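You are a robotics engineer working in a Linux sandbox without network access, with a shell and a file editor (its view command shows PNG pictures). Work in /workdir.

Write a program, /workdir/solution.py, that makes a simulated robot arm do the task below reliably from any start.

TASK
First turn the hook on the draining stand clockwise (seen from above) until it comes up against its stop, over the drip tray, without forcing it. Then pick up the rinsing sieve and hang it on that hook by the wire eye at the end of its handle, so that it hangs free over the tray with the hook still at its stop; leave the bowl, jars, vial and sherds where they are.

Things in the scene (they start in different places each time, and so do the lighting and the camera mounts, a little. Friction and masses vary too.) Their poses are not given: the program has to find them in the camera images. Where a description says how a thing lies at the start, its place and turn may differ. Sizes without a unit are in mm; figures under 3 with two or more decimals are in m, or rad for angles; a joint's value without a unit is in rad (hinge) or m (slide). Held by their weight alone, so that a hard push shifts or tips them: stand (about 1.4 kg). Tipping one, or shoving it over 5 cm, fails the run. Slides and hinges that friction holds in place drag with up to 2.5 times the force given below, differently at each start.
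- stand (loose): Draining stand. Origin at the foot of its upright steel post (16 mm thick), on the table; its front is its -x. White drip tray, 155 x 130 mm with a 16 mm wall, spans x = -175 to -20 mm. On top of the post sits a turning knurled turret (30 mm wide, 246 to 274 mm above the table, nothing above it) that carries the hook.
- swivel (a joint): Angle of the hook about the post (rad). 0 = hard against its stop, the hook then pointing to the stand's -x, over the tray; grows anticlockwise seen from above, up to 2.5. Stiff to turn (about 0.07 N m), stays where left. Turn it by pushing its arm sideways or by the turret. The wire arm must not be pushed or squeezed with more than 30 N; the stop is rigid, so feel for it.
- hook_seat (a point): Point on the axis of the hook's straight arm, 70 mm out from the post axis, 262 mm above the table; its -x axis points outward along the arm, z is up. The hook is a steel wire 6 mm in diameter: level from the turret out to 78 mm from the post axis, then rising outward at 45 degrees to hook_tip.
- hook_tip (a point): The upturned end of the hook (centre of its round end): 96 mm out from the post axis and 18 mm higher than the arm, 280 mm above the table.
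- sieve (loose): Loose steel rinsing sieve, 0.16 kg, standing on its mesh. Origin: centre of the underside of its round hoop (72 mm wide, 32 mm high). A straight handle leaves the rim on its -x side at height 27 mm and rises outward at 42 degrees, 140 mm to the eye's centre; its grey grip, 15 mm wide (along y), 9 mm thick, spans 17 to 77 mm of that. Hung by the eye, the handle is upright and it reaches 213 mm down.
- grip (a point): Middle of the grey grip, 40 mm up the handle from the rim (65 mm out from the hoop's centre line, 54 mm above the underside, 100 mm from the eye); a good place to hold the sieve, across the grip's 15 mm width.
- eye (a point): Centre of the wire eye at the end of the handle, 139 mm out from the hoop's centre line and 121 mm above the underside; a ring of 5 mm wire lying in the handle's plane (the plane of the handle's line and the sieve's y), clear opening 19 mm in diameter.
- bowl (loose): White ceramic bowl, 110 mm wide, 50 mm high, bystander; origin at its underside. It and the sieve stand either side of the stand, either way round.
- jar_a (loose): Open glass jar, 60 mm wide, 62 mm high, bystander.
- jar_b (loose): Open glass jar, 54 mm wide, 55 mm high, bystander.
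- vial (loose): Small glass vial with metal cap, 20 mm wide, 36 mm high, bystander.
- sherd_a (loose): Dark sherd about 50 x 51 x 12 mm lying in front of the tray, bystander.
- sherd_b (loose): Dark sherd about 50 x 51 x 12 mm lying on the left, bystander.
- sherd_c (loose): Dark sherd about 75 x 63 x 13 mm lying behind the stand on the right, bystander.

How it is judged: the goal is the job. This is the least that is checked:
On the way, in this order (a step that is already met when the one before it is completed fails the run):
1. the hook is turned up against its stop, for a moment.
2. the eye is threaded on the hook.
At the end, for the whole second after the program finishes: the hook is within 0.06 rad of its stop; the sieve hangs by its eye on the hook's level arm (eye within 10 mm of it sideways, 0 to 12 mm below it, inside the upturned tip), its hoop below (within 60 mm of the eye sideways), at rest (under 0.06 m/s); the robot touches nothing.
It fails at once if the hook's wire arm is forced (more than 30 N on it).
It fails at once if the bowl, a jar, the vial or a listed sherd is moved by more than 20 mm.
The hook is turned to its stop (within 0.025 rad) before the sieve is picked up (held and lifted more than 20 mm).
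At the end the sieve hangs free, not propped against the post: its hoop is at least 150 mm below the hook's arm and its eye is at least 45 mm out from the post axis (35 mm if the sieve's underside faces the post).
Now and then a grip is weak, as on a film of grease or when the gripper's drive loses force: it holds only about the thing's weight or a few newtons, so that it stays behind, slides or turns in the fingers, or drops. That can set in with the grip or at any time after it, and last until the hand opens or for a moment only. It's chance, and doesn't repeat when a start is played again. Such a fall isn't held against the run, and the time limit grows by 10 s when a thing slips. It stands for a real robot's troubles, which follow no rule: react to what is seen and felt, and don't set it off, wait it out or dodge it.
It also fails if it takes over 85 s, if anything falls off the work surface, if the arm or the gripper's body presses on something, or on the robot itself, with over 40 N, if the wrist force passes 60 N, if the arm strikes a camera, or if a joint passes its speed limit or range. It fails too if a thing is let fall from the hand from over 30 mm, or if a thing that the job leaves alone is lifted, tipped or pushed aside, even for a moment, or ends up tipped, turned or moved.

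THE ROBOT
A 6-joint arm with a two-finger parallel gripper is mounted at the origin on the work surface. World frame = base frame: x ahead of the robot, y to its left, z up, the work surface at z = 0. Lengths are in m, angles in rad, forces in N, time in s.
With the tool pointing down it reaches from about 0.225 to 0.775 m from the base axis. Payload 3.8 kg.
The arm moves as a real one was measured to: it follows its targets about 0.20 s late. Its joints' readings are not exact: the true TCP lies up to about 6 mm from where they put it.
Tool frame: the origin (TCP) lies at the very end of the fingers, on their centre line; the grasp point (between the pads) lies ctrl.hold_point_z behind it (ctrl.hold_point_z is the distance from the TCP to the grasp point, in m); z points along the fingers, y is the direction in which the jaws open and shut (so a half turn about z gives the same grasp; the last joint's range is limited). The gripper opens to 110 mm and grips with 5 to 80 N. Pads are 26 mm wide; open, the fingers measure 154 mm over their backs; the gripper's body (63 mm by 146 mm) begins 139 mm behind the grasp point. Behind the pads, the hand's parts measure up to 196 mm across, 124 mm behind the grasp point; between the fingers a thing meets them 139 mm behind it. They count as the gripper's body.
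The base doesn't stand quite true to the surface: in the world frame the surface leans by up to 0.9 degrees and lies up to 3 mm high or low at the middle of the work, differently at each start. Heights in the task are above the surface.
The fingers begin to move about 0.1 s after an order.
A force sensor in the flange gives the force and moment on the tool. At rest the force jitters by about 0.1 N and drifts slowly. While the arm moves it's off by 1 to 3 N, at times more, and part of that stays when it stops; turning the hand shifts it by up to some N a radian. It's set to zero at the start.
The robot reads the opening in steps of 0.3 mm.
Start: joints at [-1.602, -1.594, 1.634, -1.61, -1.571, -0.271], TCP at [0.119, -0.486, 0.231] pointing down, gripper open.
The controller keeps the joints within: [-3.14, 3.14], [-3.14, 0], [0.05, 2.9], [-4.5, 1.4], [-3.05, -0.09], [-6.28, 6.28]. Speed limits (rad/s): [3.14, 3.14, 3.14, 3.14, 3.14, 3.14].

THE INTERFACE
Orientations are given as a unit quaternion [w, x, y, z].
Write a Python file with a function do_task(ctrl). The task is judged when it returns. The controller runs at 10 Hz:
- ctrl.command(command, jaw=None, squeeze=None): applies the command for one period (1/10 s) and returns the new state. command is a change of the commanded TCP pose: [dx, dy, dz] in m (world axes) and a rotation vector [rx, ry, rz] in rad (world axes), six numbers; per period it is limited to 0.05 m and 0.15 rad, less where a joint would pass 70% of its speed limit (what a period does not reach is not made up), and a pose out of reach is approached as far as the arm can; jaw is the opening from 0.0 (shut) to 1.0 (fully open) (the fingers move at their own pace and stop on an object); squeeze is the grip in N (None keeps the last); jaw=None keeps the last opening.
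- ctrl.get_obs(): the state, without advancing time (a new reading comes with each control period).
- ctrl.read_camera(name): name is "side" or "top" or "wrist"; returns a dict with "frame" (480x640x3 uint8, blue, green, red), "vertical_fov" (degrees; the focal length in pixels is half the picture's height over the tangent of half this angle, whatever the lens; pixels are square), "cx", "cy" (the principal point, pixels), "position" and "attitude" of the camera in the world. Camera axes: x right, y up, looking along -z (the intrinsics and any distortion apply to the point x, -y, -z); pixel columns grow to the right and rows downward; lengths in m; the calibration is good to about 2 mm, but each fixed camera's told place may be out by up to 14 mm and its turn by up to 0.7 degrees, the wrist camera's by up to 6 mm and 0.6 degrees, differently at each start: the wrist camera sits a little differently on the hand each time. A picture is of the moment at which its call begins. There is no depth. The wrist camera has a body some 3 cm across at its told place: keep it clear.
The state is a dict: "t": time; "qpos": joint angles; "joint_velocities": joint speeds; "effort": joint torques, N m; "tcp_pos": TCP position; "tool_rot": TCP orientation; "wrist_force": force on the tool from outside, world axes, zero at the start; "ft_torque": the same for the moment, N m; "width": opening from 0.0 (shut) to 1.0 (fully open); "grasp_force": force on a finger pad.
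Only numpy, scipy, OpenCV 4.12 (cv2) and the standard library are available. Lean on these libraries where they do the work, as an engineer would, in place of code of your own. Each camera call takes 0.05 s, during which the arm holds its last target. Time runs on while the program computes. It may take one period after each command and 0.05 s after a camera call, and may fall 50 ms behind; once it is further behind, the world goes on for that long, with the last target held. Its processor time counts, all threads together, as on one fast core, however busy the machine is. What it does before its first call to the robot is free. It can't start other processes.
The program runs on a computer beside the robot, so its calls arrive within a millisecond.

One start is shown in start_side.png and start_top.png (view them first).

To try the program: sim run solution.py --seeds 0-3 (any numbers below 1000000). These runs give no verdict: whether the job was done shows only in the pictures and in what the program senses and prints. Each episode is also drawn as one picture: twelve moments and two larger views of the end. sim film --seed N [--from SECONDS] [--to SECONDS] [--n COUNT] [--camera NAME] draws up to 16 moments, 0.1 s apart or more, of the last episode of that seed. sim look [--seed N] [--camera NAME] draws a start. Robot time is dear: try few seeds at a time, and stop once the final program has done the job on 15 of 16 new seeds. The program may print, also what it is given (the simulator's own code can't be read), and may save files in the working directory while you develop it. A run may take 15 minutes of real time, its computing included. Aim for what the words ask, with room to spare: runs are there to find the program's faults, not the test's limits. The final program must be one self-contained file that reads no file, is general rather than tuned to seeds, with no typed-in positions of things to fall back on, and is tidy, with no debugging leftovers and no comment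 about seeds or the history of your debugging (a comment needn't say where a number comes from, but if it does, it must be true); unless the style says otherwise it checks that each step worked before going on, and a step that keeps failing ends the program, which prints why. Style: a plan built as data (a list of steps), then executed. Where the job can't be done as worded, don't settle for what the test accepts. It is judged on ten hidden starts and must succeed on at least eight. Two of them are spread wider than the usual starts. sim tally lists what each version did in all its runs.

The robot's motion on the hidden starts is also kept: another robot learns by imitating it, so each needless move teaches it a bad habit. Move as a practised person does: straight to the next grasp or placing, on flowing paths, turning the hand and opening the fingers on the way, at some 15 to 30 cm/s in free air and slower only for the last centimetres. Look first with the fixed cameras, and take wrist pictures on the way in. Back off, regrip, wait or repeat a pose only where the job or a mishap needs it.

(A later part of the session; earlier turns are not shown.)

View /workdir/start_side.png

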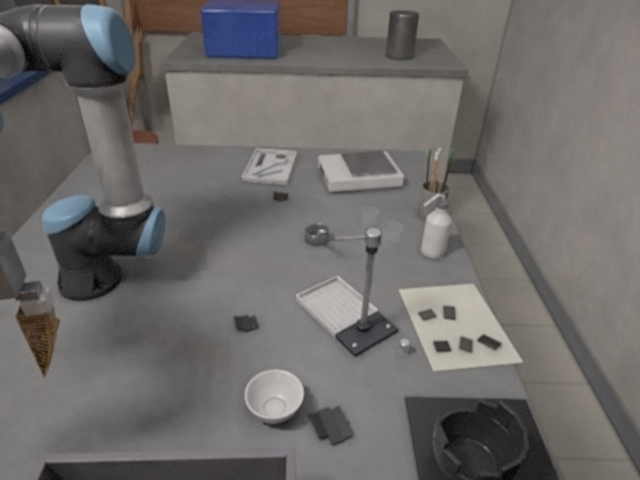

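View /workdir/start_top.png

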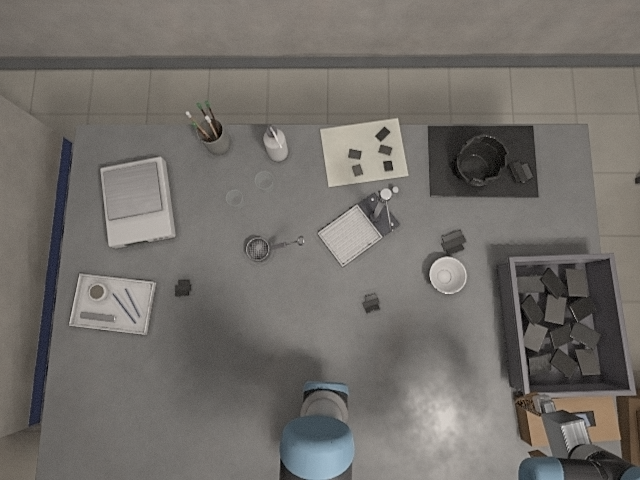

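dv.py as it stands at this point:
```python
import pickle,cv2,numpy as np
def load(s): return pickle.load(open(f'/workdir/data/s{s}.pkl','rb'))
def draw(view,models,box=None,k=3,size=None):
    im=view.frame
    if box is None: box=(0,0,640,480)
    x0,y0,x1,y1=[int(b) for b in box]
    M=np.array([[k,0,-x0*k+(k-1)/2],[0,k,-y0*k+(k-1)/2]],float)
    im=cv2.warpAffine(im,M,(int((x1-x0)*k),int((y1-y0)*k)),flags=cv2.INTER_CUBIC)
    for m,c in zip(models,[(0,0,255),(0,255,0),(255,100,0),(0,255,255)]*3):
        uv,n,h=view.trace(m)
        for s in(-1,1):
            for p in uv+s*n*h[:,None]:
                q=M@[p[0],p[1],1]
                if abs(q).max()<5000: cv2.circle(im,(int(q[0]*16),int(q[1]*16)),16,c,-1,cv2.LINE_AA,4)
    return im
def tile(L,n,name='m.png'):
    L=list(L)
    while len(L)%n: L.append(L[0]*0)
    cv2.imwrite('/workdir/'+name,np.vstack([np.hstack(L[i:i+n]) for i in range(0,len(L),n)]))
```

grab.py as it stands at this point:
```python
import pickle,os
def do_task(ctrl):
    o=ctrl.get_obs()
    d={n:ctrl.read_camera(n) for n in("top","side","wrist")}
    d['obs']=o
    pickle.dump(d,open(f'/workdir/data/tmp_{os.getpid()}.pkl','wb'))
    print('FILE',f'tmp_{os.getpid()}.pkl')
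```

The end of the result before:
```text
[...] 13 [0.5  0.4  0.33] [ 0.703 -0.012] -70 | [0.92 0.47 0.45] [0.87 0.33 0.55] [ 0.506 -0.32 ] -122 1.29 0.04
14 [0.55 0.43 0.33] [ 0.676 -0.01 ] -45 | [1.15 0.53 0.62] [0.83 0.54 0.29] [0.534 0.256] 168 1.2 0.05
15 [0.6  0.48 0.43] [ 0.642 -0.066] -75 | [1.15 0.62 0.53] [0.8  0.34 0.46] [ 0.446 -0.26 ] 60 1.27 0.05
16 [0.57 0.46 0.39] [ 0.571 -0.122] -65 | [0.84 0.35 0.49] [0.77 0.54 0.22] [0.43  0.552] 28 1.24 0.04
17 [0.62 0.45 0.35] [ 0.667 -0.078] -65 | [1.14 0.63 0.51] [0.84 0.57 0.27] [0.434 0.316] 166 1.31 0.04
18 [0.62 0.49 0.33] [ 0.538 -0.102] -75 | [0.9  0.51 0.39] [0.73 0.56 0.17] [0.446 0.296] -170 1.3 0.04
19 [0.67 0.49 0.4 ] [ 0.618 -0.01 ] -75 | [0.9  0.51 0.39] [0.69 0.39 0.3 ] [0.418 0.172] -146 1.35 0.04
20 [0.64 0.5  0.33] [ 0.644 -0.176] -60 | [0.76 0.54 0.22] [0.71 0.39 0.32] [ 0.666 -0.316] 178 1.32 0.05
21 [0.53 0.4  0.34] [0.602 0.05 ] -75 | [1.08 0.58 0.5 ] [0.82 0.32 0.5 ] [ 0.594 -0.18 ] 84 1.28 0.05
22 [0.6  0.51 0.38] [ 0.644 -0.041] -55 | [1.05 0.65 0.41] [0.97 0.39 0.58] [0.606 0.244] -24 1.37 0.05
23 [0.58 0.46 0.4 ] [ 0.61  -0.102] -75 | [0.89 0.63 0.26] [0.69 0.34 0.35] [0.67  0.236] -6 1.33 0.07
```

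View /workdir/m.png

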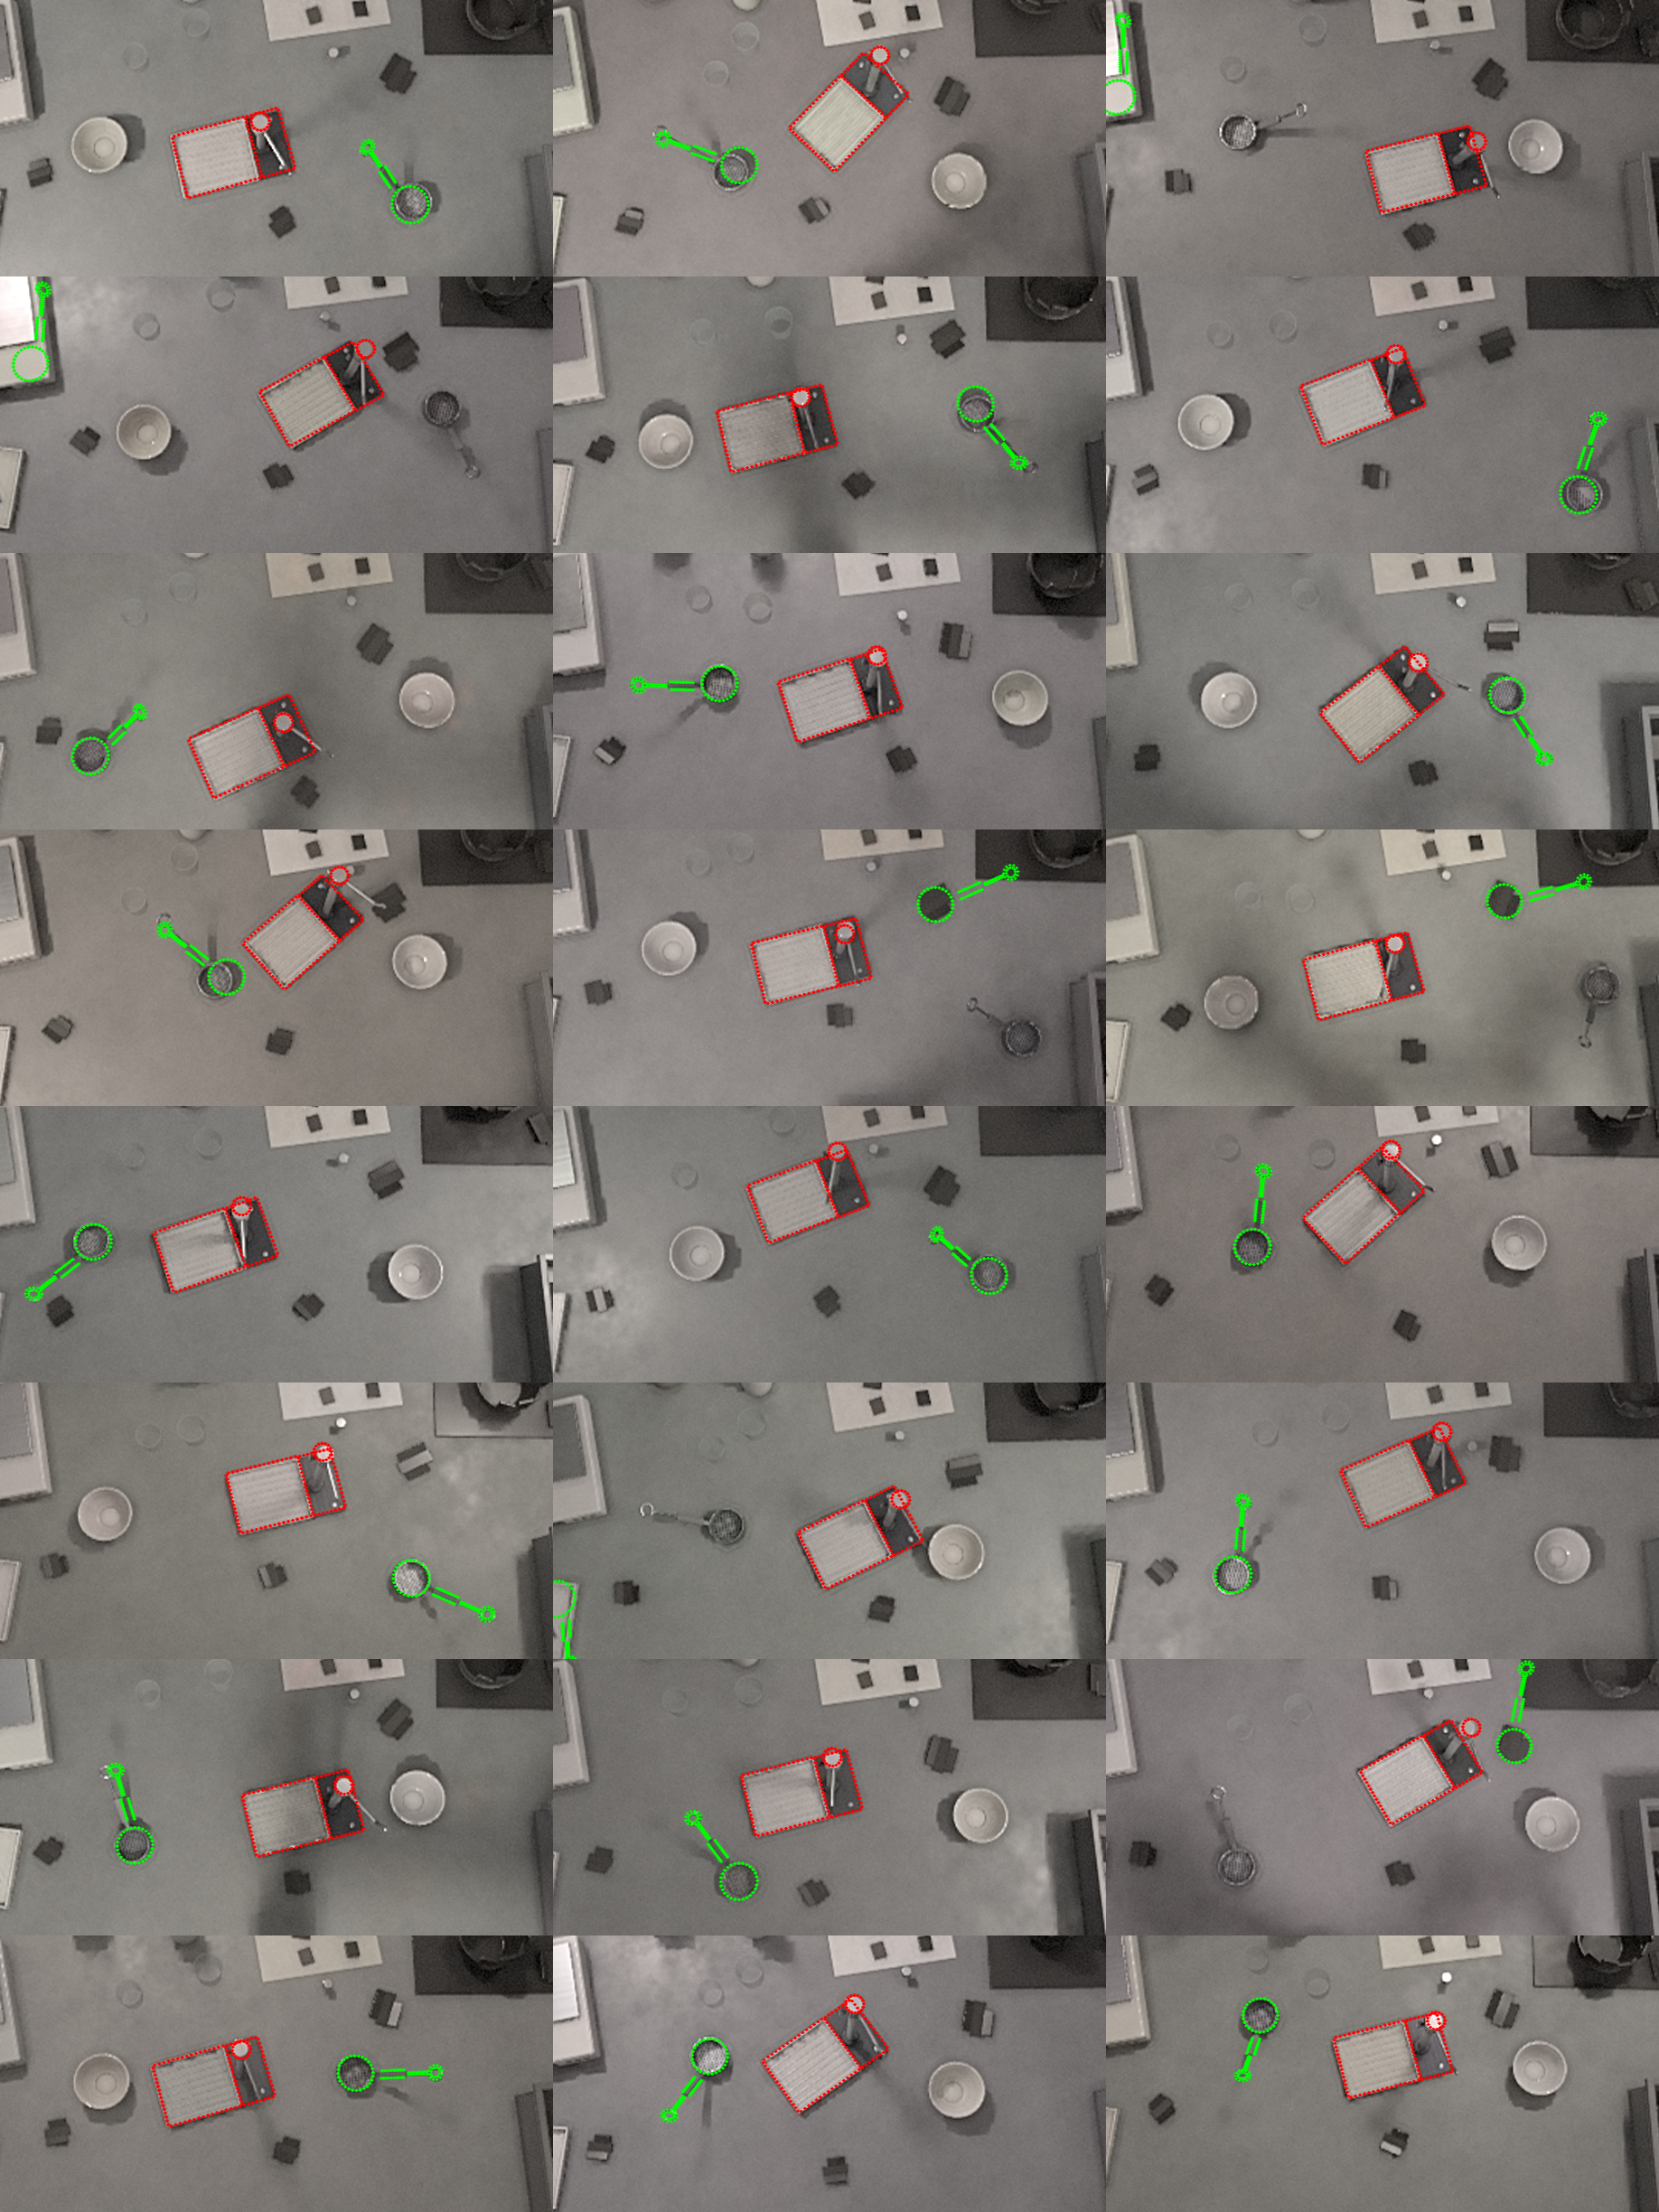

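```bash
cd /workdir; cat > rec.py <<'E'
import pickle,os,time
class Rec:
    def __init__(s,c): s.c=c; s.hold_point_z=c.hold_point_z; s.log=[]; s.shots=[]; s.notes=[]
    def get_obs(s): return s.c.get_obs()
    def command(s,command,jaw=None,squeeze=None):
        o=s.c.command(command,jaw=jaw,squeeze=squeeze); s.log.append((list(command),jaw,squeeze,o)); return o
    def read_camera(s,n):
        o=s.c.get_obs(); d=s.c.read_camera(n); s.shots.append((n,len(s.log),o,d,s.c.get_obs())); return d
    def save(s):
        f=f'tmp_{os.getpid()}.pkl'; pickle.dump(dict(log=s.log,shots=s.shots,notes=s.notes),open('/workdir/data/'+f,'wb')); print('FILE',f)
E
cat > go.sh <<'E'
#!/bin/bash
cd /workdir; sim run $1 --seeds $2 > out.txt 2>&1; cat out.txt | grep -v FILE
python3 - <<'P'
import re,os
for blk in re.split(r'(?m)^(?=seed \d+:)',open('/workdir/out.txt').read()):
    m=re.search(r'seed (\d+):.*?FILE (\S+)',blk,re.S)
    if m: os.rename('/workdir/data/'+m[2],f'/workdir/data/r{m[1]}.pkl')
P
E
chmod +x go.sh
cat > ex_body.py <<'E'
def hp(w): return pose(w[:3],w[3]*Z)@pose(rotvec=w[4]*Y)@pose(rotvec=np.pi*X)
def do_task(c):
    c=Rec(c); o=c.get_obs()
    for n in('top','side','wrist'): c.read_camera(n)
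    S,V=pickle.load(open('/workdir/data/c0.pkl','rb'))
    T=pose_from_quat(o['tcp_pos'],o['tool_rot']); cur=np.r_[T[:3,3],yaw_of(T),0]
    def go(ws,ts):
        nonlocal cur,T
        W=np.array([cur]+ws); K=np.r_[0,np.cumsum(ts)]
        for i,t in enumerate(np.arange(.1,K[-1]+.55,.1)):
            w=np.array([np.interp(t-np.arange(0,.41,.05),K,W[:,j]).mean() for j in range(5)])
            N=hp(w); c.command(np.r_[N[:3,3]-T[:3,3],turn_between(T,N)]); T=N; cur=w
            if t>K[-1]-1.5 and i%3==0: c.read_camera('wrist')
        for i in range(4): c.command([0]*6)
        print(cur,c.get_obs()['tcp_pos']); c.read_camera('wrist')
    p=S[:3,3]; 
    go([np.r_[.3,-.35,.36,1.2,0],np.r_[p[:2],.38,.4,0],np.r_[p[:2],.30,.4,0]],[1,1.7,.6])
    g=apply(V,[-.065,0,0]); y=yaw_of(V)
    go([np.r_[p[:2],.36,.4,0],np.r_[g[:2],.3,y,0],np.r_[g[:2],.1,y,0]],[.4,2.2,1.])
    c.save()
E
cat core.py rec.py ex_body.py > ex.py; ./go.sh ex.py 0
python3 - <<'E'
from dv import *
r=pickle.load(open('data/r0.pkl','rb'))
tile([s[3]['frame'] for s in r['shots'][3:]],4)
np.set_printoptions(precision=3,suppress=True,linewidth=170)
p=r['shots'][0][2]['tcp_pos'].copy()
for c,j,q,o in r['log']:
    p+=c[:3]; print(round(o['t'],2),p,o['tcp_pos'],o['wrist_force'],o['ft_torque'],o['joint_velocities'][[0,5]])
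for s in r['shots']: print(s[2]['t'],s[4]['t'])
E
```

View /workdir/m.png

```text
seed 0: ran (10.95 s)
  peaks (forces smoothed over 0.04 s; joint_speed as a share of its limit): {'wrist_N': 1.24, 'joint_speed': 0.34}
  printed:
    [0.56952914 0.01004445 0.3        0.4        0.        ] [0.56952949 0.01004794 0.30004528]
    [ 0.49030441 -0.23650651  0.1        -2.40855437  0.        ] [ 0.49029744 -0.2364996   0.10006189]
seed 0 drawn, picture: /workdir/pics/film_27_0.png
1 run
0.25 [ 0.122 -0.483  0.233] [ 0.119 -0.486  0.231] [-0.319 -0.393 -0.352] [-0.029  0.046 -0.011] [0.011 0.035]
0.35 [ 0.129 -0.478  0.238] [ 0.12  -0.484  0.232] [-0.892 -0.134 -0.131] [-0.089  0.104  0.012] [0.055 0.15 ]
0.45 [ 0.14  -0.47   0.246] [ 0.125 -0.481  0.235] [-0.877 -0.653 -0.593] [-0.081  0.107  0.023] [0.122 0.325]
0.55 [ 0.155 -0.459  0.257] [ 0.132 -0.476  0.241] [-0.801 -0.299 -1.488] [-0.071  0.119 -0.002] [0.206 0.529]
0.65 [ 0.173 -0.445  0.27 ] [ 0.144 -0.467  0.249] [-0.491  0.319 -0.315] [-0.065  0.076 -0.003] [0.292 0.74 ]
0.75 [ 0.191 -0.431  0.283] [ 0.159 -0.456  0.26 ] [-0.577 -0.833  0.005] [-0.052  0.024  0.006] [0.365 0.9  ]
0.85 [ 0.209 -0.418  0.296] [ 0.176 -0.444  0.272] [ 1.654 -1.309 -0.201] [-0.033 -0.047  0.004] [0.405 0.984]
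0.95 [ 0.228 -0.404  0.308] [ 0.194 -0.431  0.284] [ 1.034 -1.262 -0.748] [-0.027 -0.051 -0.004] [0.432 1.027]
1.05 [ 0.246 -0.391  0.321] [ 0.212 -0.417  0.297] [ 2.132 -0.8   -0.599] [-0.027 -0.087  0.004] [0.45 1.05]
1.15 [ 0.264 -0.377  0.334] [ 0.23  -0.404  0.31 ] [ 2.927 -1.245 -0.467] [-0.053 -0.095  0.001] [0.464 1.067]
1.25 [ 0.281 -0.362  0.345] [ 0.248 -0.39   0.323] [ 2.68  -1.835  0.171] [-0.082 -0.112 -0.01 ] [0.477 1.076]
1.35 [ 0.299 -0.346  0.353] [ 0.266 -0.376  0.334] [ 2.936 -1.617 -1.102] [-0.105 -0.115 -0.007] [0.49  1.073]
1.45 [ 0.315 -0.328  0.359] [ 0.284 -0.361  0.345] [ 3.557 -3.099 -0.324] [-0.121 -0.132 -0.005] [0.504 1.064]
1.55 [ 0.332 -0.308  0.362] [ 0.301 -0.344  0.352] [ 4.021 -1.939  0.017] [-0.118 -0.16  -0.009] [0.52  1.052]
1.65 [ 0.348 -0.286  0.364] [ 0.318 -0.325  0.358] [ 4.958 -1.879 -0.091] [-0.116 -0.188 -0.012] [0.54  1.043]
1.75 [ 0.363 -0.265  0.365] [ 0.334 -0.305  0.361] [ 4.339 -2.252 -0.901] [-0.105 -0.154 -0.006] [0.561 1.042]
1.85 [ 0.379 -0.244  0.366] [ 0.35  -0.285  0.363] [ 5.585 -3.606 -0.542] [-0.143 -0.186 -0.03 ] [0.577 1.048]
1.95 [ 0.395 -0.223  0.367] [ 0.366 -0.264  0.365] [ 6.083 -3.173 -0.945] [-0.121 -0.182 -0.02 ] [0.588 1.055]
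2.05 [ 0.411 -0.202  0.368] [ 0.382 -0.243  0.366] [ 6.305 -4.138 -0.204] [-0.169 -0.201 -0.014] [0.596 1.062]
2.2 [ 0.427 -0.181  0.369] [ 0.403 -0.214  0.368] [ 4.118 -4.067 -0.384] [-0.16  -0.148 -0.012] [0.456 0.817]
2.3 [ 0.443 -0.159  0.371] [ 0.415 -0.197  0.369] [ 5.091 -4.052 -0.003] [-0.191 -0.149 -0.02 ] [0.516 0.925]
2.4 [ 0.459 -0.138  0.372] [ 0.43  -0.178  0.37 ] [ 5.652 -4.984 -1.074] [-0.194 -0.204 -0.026] [0.558 0.996]
2.55 [ 0.474 -0.117  0.373] [ 0.45  -0.151  0.371] [ 5.994 -5.706 -0.431] [-0.204 -0.195 -0.023] [0.435 0.787]
2.65 [ 0.49  -0.096  0.374] [ 0.463 -0.134  0.372] [ 5.829 -6.176 -0.687] [-0.262 -0.17  -0.014] [0.488 0.893]
2.75 [ 0.506 -0.075  0.375] [ 0.477 -0.115  0.373] [ 6.255 -5.817 -0.807] [-0.239 -0.196 -0.037] [0.522 0.959]
2.9 [ 0.522 -0.053  0.376] [ 0.498 -0.087  0.375] [ 6.604 -7.148 -0.2  ] [-0.25  -0.201 -0.026] [0.398 0.75 ]
3.0 [ 0.538 -0.032  0.378] [ 0.51  -0.07   0.376] [ 5.789 -8.465 -0.326] [-0.314 -0.188 -0.037] [0.443 0.847]
3.1 [ 0.551 -0.015  0.376] [ 0.525 -0.051  0.377] [ 7.042 -6.512  0.203] [-0.248 -0.259 -0.047] [0.452 0.87 ]
3.25 [ 0.561 -0.002  0.372] [ 0.543 -0.026  0.377] [ 6.744 -7.575  0.426] [-0.204 -0.268 -0.055] [0.294 0.582]
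3.35 [0.567 0.007 0.364] [ 0.553 -0.013  0.374] [ 6.317 -8.578  0.449] [-0.217 -0.276 -0.049] [0.253 0.507]
3.45 [0.57  0.01  0.353] [ 0.56  -0.003  0.369] [ 6.359 -7.331  1.251] [-0.16  -0.3   -0.049] [0.187 0.379]
3.6 [0.57 0.01 0.34] [0.567 0.006 0.358] [ 6.288 -8.078 -0.702] [-0.218 -0.275 -0.04 ] [0.072 0.149]
3.7 [0.57  0.01  0.327] [0.569 0.009 0.349] [ 6.66  -8.036  0.245] [-0.237 -0.275 -0.05 ] [0.028 0.06 ]
3.8 [0.57  0.01  0.316] [0.569 0.009 0.338] [ 6.636 -8.491  0.247] [-0.265 -0.25  -0.057] [0.01  0.024]
3.95 [0.57  0.01  0.307] [0.57  0.01  0.322] [ 6.17  -7.968 -0.472] [-0.276 -0.225 -0.054] [0.003 0.004]
4.05 [0.57  0.01  0.302] [0.57  0.01  0.315] [ 6.461 -7.765 -0.543] [-0.258 -0.233 -0.058] [0.001 0.002]
4.15 [0.57 0.01 0.3 ] [0.57  0.01  0.308] [ 6.529 -7.706 -0.439] [-0.257 -0.249 -0.064] [-0.     0.001]
4.3 [0.57 0.01 0.3 ] [0.57  0.01  0.302] [ 6.962 -8.26  -0.893] [-0.28  -0.265 -0.053] [-0.001  0.001]
4.4 [0.57 0.01 0.3 ] [0.57  0.01  0.301] [ 5.903 -8.259 -0.893] [-0.279 -0.233 -0.039] [-0.     0.001]
4.5 [0.57 0.01 0.3 ] [0.57 0.01 0.3 ] [ 6.569 -8.324 -0.4  ] [-0.279 -0.23  -0.044] [ 0. -0.]
4.6 [0.57 0.01 0.3 ] [0.57 0.01 0.3 ] [ 6.497 -8.223 -0.338] [-0.285 -0.245 -0.054] [ 0. -0.]
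4.7 [0.57 0.01 0.3 ] [0.57 0.01 0.3 ] [ 6.194 -8.135 -0.213] [-0.288 -0.232 -0.039] [-0.001  0.   ]
4.85 [0.57  0.01  0.302] [0.569 0.01  0.3  ] [ 6.319 -8.568 -0.629] [-0.28  -0.229 -0.048] [-0.001 -0.   ]
4.95 [0.57  0.01  0.308] [0.569 0.01  0.301] [ 6.446 -7.939 -1.207] [-0.282 -0.232 -0.04 ] [ 0.001 -0.   ]
5.05 [0.57  0.01  0.318] [0.569 0.01  0.305] [ 6.587 -8.333 -0.93 ] [-0.281 -0.255 -0.054] [-0. -0.]
5.15 [0.57 0.01 0.33] [0.57  0.01  0.311] [ 5.28  -8.537 -1.375] [-0.286 -0.208 -0.045] [-0.  0.]
5.25 [0.569 0.008 0.342] [0.57  0.01  0.321] [ 6.265 -9.387 -0.87 ] [-0.27  -0.248 -0.045] [-0.006  0.039]
5.35 [0.568 0.004 0.35 ] [0.569 0.009 0.332] [ 6.672 -7.789  0.588] [-0.236 -0.235 -0.058] [-0.031  0.163]
5.45 [ 0.565 -0.003  0.354] [0.569 0.006 0.341] [ 6.335 -7.909  0.287] [-0.217 -0.253 -0.049] [-0.069  0.348]
5.55 [ 0.562 -0.012  0.355] [0.567 0.002 0.348] [ 6.648 -7.581  1.069] [-0.206 -0.262 -0.048] [-0.114  0.567]
5.65 [ 0.559 -0.024  0.352] [ 0.565 -0.006  0.352] [ 5.964 -9.2    0.662] [-0.265 -0.25  -0.068] [-0.158  0.781]
5.75 [ 0.555 -0.035  0.349] [ 0.562 -0.015  0.352] [  6.473 -10.132   0.279] [-0.31  -0.236 -0.095] [-0.193  0.937]
5.85 [ 0.552 -0.046  0.346] [ 0.558 -0.025  0.351] [  6.069 -11.041  -0.558] [-0.343 -0.232 -0.08 ] [-0.207  1.006]
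5.95 [ 0.548 -0.057  0.344] [ 0.555 -0.036  0.349] [  6.32  -11.912   0.146] [-0.395 -0.193 -0.1  ] [-0.216  1.034]
6.05 [ 0.544 -0.068  0.341] [ 0.551 -0.047  0.346] [  4.635 -12.765  -0.159] [-0.434 -0.181 -0.111] [-0.218  1.045]
6.15 [ 0.541 -0.08   0.338] [ 0.548 -0.058  0.343] [  4.141 -13.046   0.303] [-0.433 -0.178 -0.106] [-0.221  1.049]
6.25 [ 0.537 -0.091  0.335] [ 0.544 -0.07   0.341] [  2.657 -14.211   0.012] [-0.467 -0.126 -0.121] [-0.221  1.049]
6.35 [ 0.534 -0.102  0.333] [ 0.541 -0.081  0.338] [  2.116 -15.19    0.403] [-0.509 -0.092 -0.156] [-0.222  1.05 ]
6.45 [ 0.53  -0.113  0.33 ] [ 0.537 -0.092  0.335] [  1.199 -14.943  -0.363] [-0.518 -0.063 -0.136] [-0.222  1.05 ]
6.55 [ 0.526 -0.124  0.327] [ 0.533 -0.103  0.332] [ -0.74  -16.255  -0.486] [-0.529 -0.016 -0.137] [-0.22   1.051]
6.65 [ 0.523 -0.136  0.325] [ 0.53  -0.114  0.33 ] [  0.213 -16.24   -0.566] [-0.566  0.001 -0.159] [-0.221  1.051]
6.75 [ 0.519 -0.147  0.322] [ 0.526 -0.126  0.327] [ -1.691 -16.062  -0.028] [-0.54   0.053 -0.147] [-0.222  1.052]
6.85 [ 0.516 -0.158  0.319] [ 0.523 -0.137  0.324] [ -1.861 -15.744   0.457] [-0.532  0.079 -0.144] [-0.221  1.052]
6.95 [ 0.512 -0.169  0.316] [ 0.519 -0.148  0.322] [ -4.383 -15.997   0.327] [-0.556  0.127 -0.158] [-0.22   1.053]
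7.1 [ 0.508 -0.18   0.314] [ 0.514 -0.163  0.318] [ -5.13  -14.647   0.391] [-0.503  0.17  -0.142] [-0.165  0.806]
7.2 [ 0.505 -0.192  0.311] [ 0.511 -0.172  0.316] [ -5.841 -14.018  -0.134] [-0.453  0.17  -0.133] [-0.188  0.917]
7.3 [ 0.501 -0.203  0.308] [ 0.508 -0.182  0.313] [ -6.501 -14.921  -0.663] [-0.498  0.212 -0.151] [-0.203  0.998]
7.45 [ 0.498 -0.214  0.305] [ 0.503 -0.197  0.31 ] [ -7.555 -13.144  -0.647] [-0.467  0.235 -0.137] [-0.159  0.797]
7.55 [ 0.495 -0.223  0.3  ] [ 0.5   -0.206  0.307] [ -7.848 -12.118   0.009] [-0.396  0.271 -0.131] [-0.176  0.877]
7.65 [ 0.492 -0.23   0.29 ] [ 0.497 -0.215  0.304] [ -9.078 -12.864   0.359] [-0.467  0.281 -0.133] [-0.169  0.837]
7.8 [ 0.491 -0.235  0.277] [ 0.494 -0.226  0.294] [ -9.233 -11.34    0.508] [-0.444  0.321 -0.124] [-0.098  0.503]
7.9 [ 0.49  -0.237  0.26 ] [ 0.493 -0.231  0.286] [ -9.335 -10.353   1.078] [-0.399  0.322 -0.14 ] [-0.075  0.387]
8.0 [ 0.49  -0.237  0.24 ] [ 0.492 -0.234  0.273] [-10.28  -10.871   0.858] [-0.397  0.327 -0.125] [-0.045  0.234]
8.15 [ 0.49  -0.237  0.22 ] [ 0.491 -0.236  0.25 ] [-10.171 -11.046   0.259] [-0.362  0.324 -0.13 ] [-0.011  0.064]
8.25 [ 0.49  -0.237  0.2  ] [ 0.491 -0.237  0.235] [ -9.761 -11.156   0.616] [-0.354  0.331 -0.124] [-0.004  0.025]
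8.35 [ 0.49  -0.237  0.18 ] [ 0.491 -0.237  0.217] [-10.07  -11.354   0.23 ] [-0.358  0.305 -0.132] [-0.001  0.01 ]
8.5 [ 0.49  -0.237  0.16 ] [ 0.491 -0.237  0.191] [-9.445 -9.802  0.013] [-0.338  0.315 -0.124] [-0.     0.003]
8.6 [ 0.49  -0.237  0.14 ] [ 0.491 -0.237  0.175] [ -9.185 -11.435  -0.153] [-0.382  0.317 -0.119] [0.001 0.002]
8.7 [ 0.49  -0.237  0.123] [ 0.491 -0.237  0.157] [ -9.824 -10.764   0.39 ] [-0.352  0.333 -0.115] [-0.001  0.   ]
8.85 [ 0.49  -0.237  0.111] [ 0.49  -0.237  0.133] [-10.1   -10.114  -0.674] [-0.347  0.318 -0.12 ] [ 0.    -0.001]
8.95 [ 0.49  -0.237  0.103] [ 0.49  -0.237  0.122] [-10.973 -11.342  -0.483] [-0.388  0.346 -0.123] [ 0.001 -0.001]
9.05 [ 0.49  -0.237  0.1  ] [ 0.49  -0.237  0.112] [-10.383 -10.929  -0.912] [-0.352  0.337 -0.145] [0. 0.]
9.2 [ 0.49  -0.237  0.1  ] [ 0.49  -0.237  0.103] [ -9.477 -10.943  -0.17 ] [-0.368  0.304 -0.122] [0.001 0.001]
9.3 [ 0.49  -0.237  0.1  ] [ 0.49  -0.236  0.101] [ -9.561 -10.592   0.161] [-0.376  0.315 -0.11 ] [0.001 0.001]
9.4 [ 0.49  -0.237  0.1  ] [ 0.49  -0.236  0.1  ] [ -9.372 -10.401  -0.08 ] [-0.344  0.315 -0.105] [-0. -0.]
9.5 [ 0.49  -0.237  0.1  ] [ 0.49  -0.236  0.1  ] [ -9.565 -10.478  -0.344] [-0.356  0.314 -0.125] [ 0.    -0.001]
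9.6 [ 0.49  -0.237  0.1  ] [ 0.49  -0.236  0.1  ] [ -9.494 -10.629  -0.04 ] [-0.367  0.31  -0.124] [0.    0.001]
0.0 0.05
0.05 0.1
0.1 0.15
2.05 2.1
2.4 2.45
2.75 2.8
3.1 3.15
3.45 3.5
3.8 3.85
4.15 4.2
4.7 4.75
6.95 7.0
7.3 7.35
7.65 7.7
8.0 8.05
8.35 8.4
8.7 8.75
9.05 9.1
9.6 9.65
```

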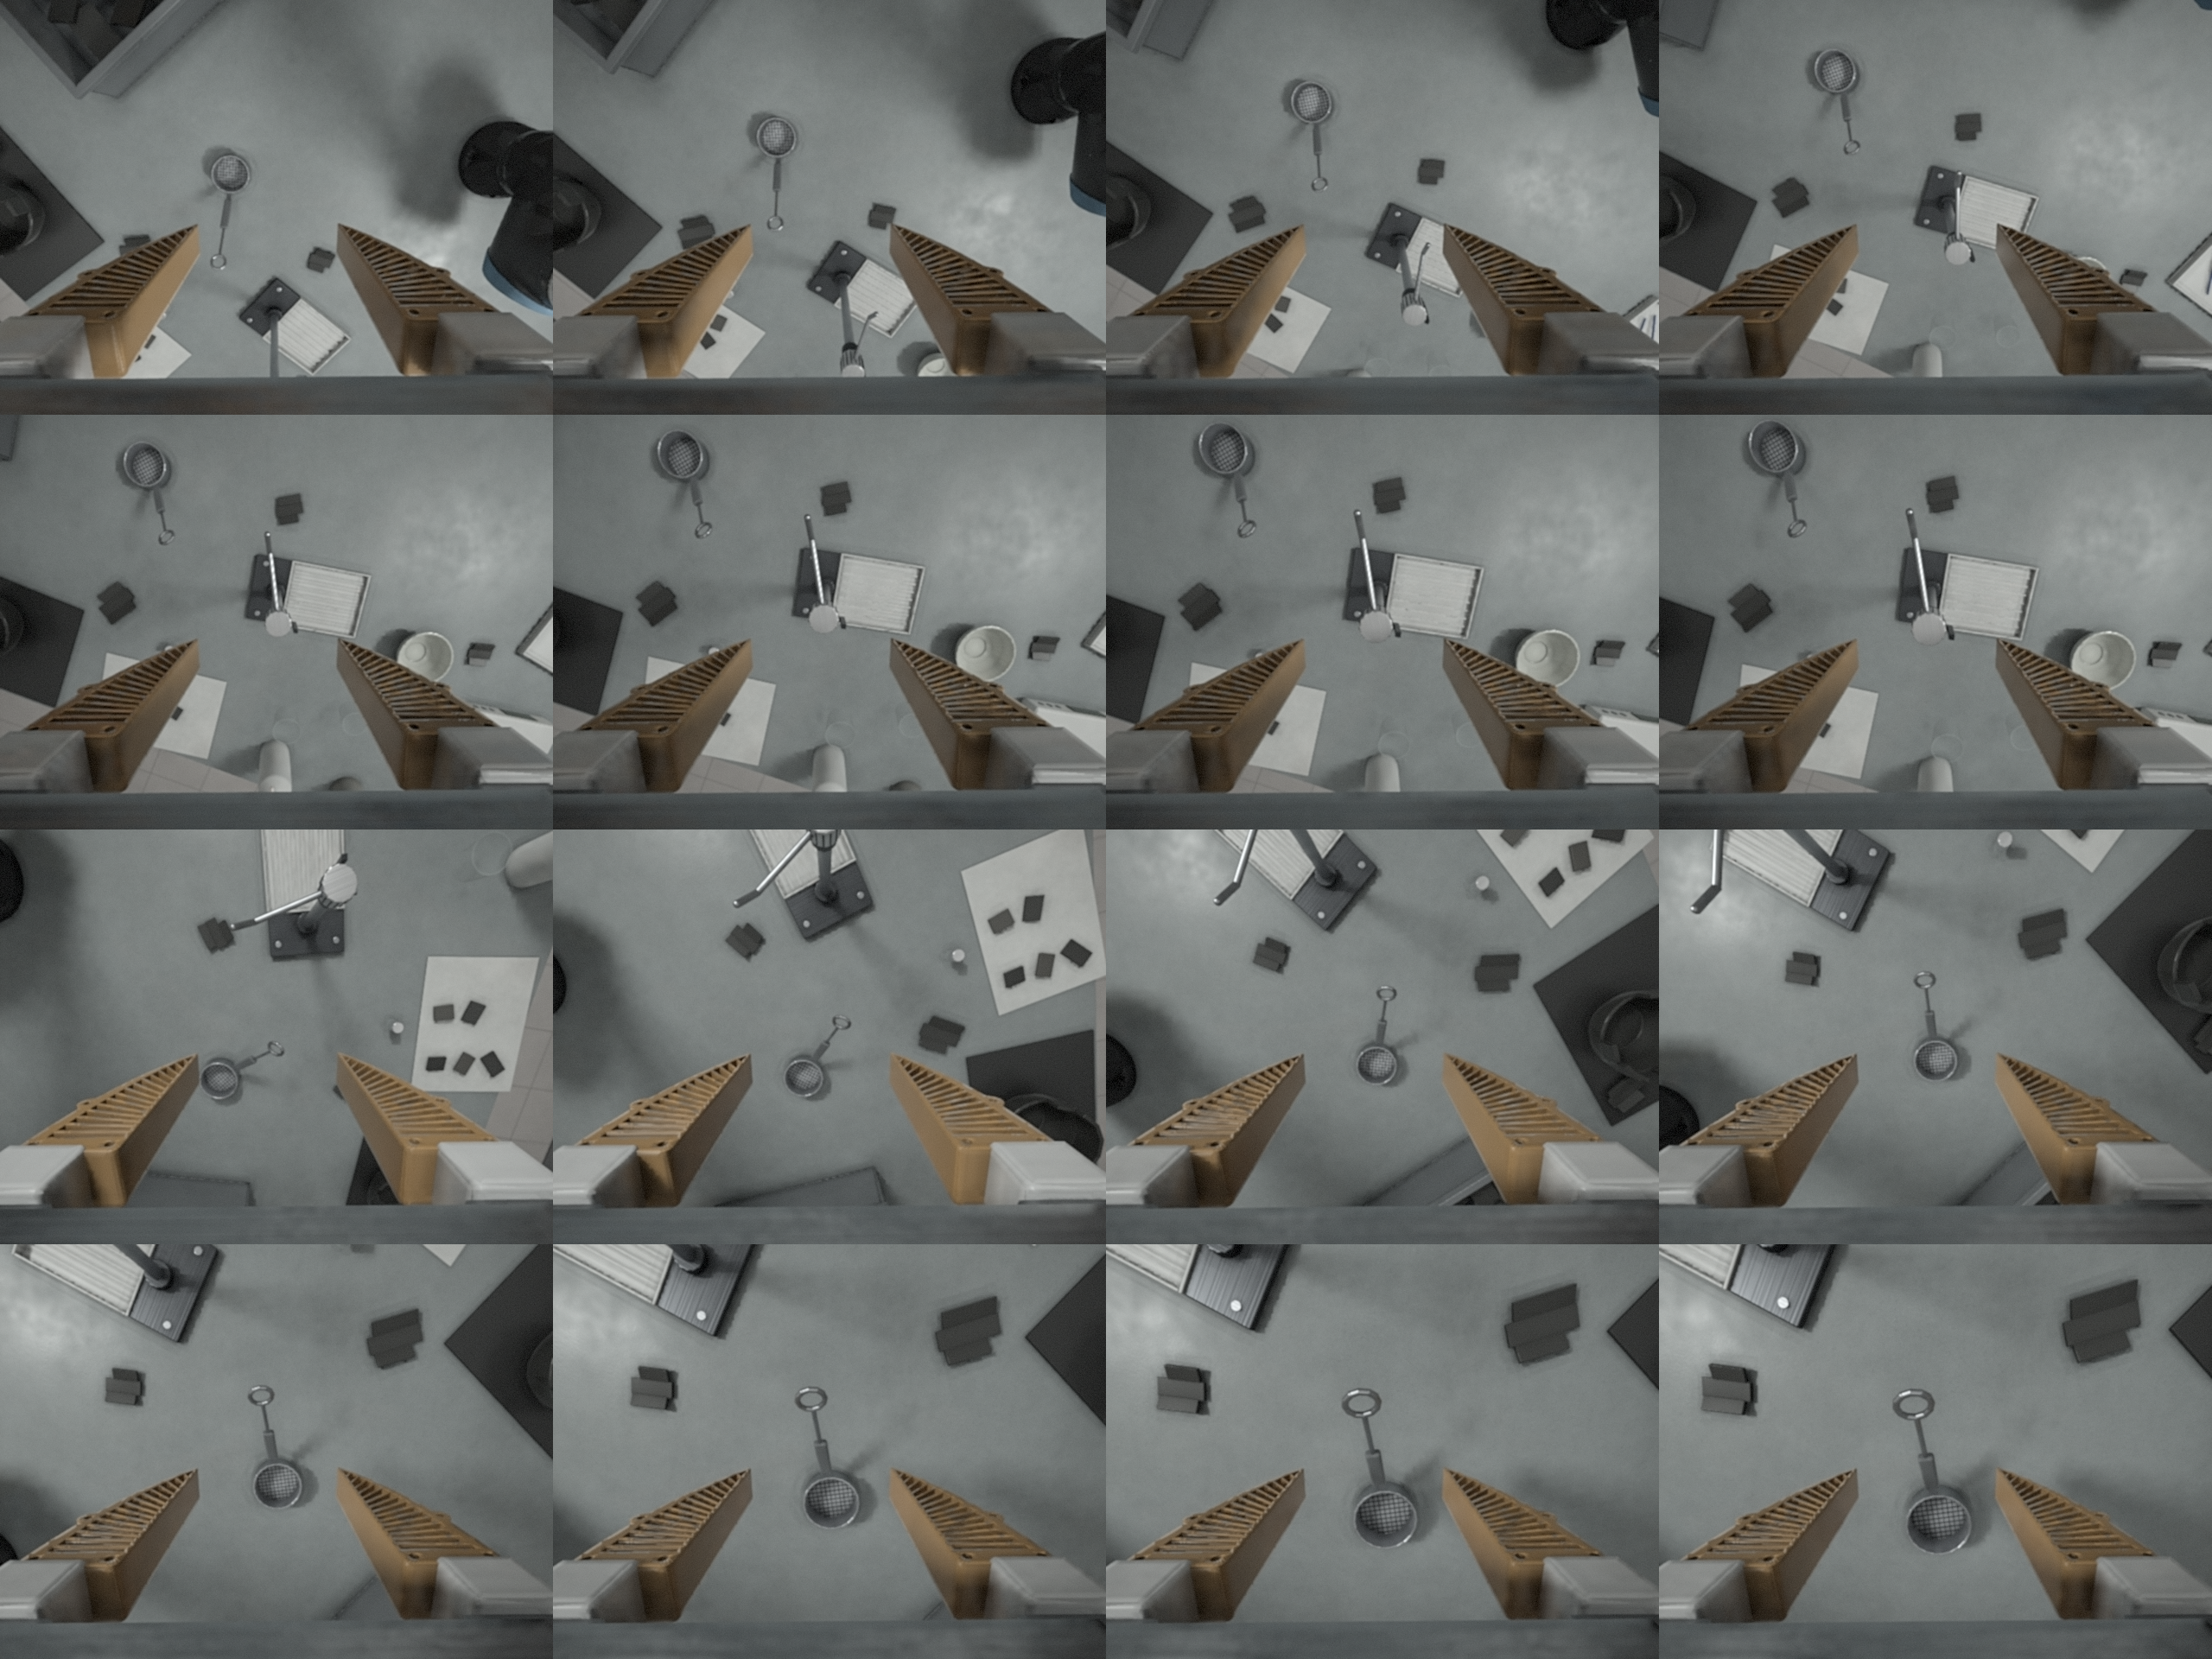

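```bash
cd /workdir; python3 - <<'E'
from dv import *
r=pickle.load(open('data/r0.pkl','rb'))
S=[s[3]['frame'] for s in r['shots'][3:]]
def z(i,x,y,h=80): return cv2.resize(cv2.getRectSubPix(S[i],(2*h,2*h),(x,y)),(640,640),interpolation=cv2.INTER_CUBIC)
tile([z(7,320,190),z(7,370,210),z(2,350,330,50),z(8,350,80),z(15,300,230),z(15,320,300),z(1,345,380,50),z(9,300,70),z(13,150,70)],3)
E
```

View /workdir/m.png

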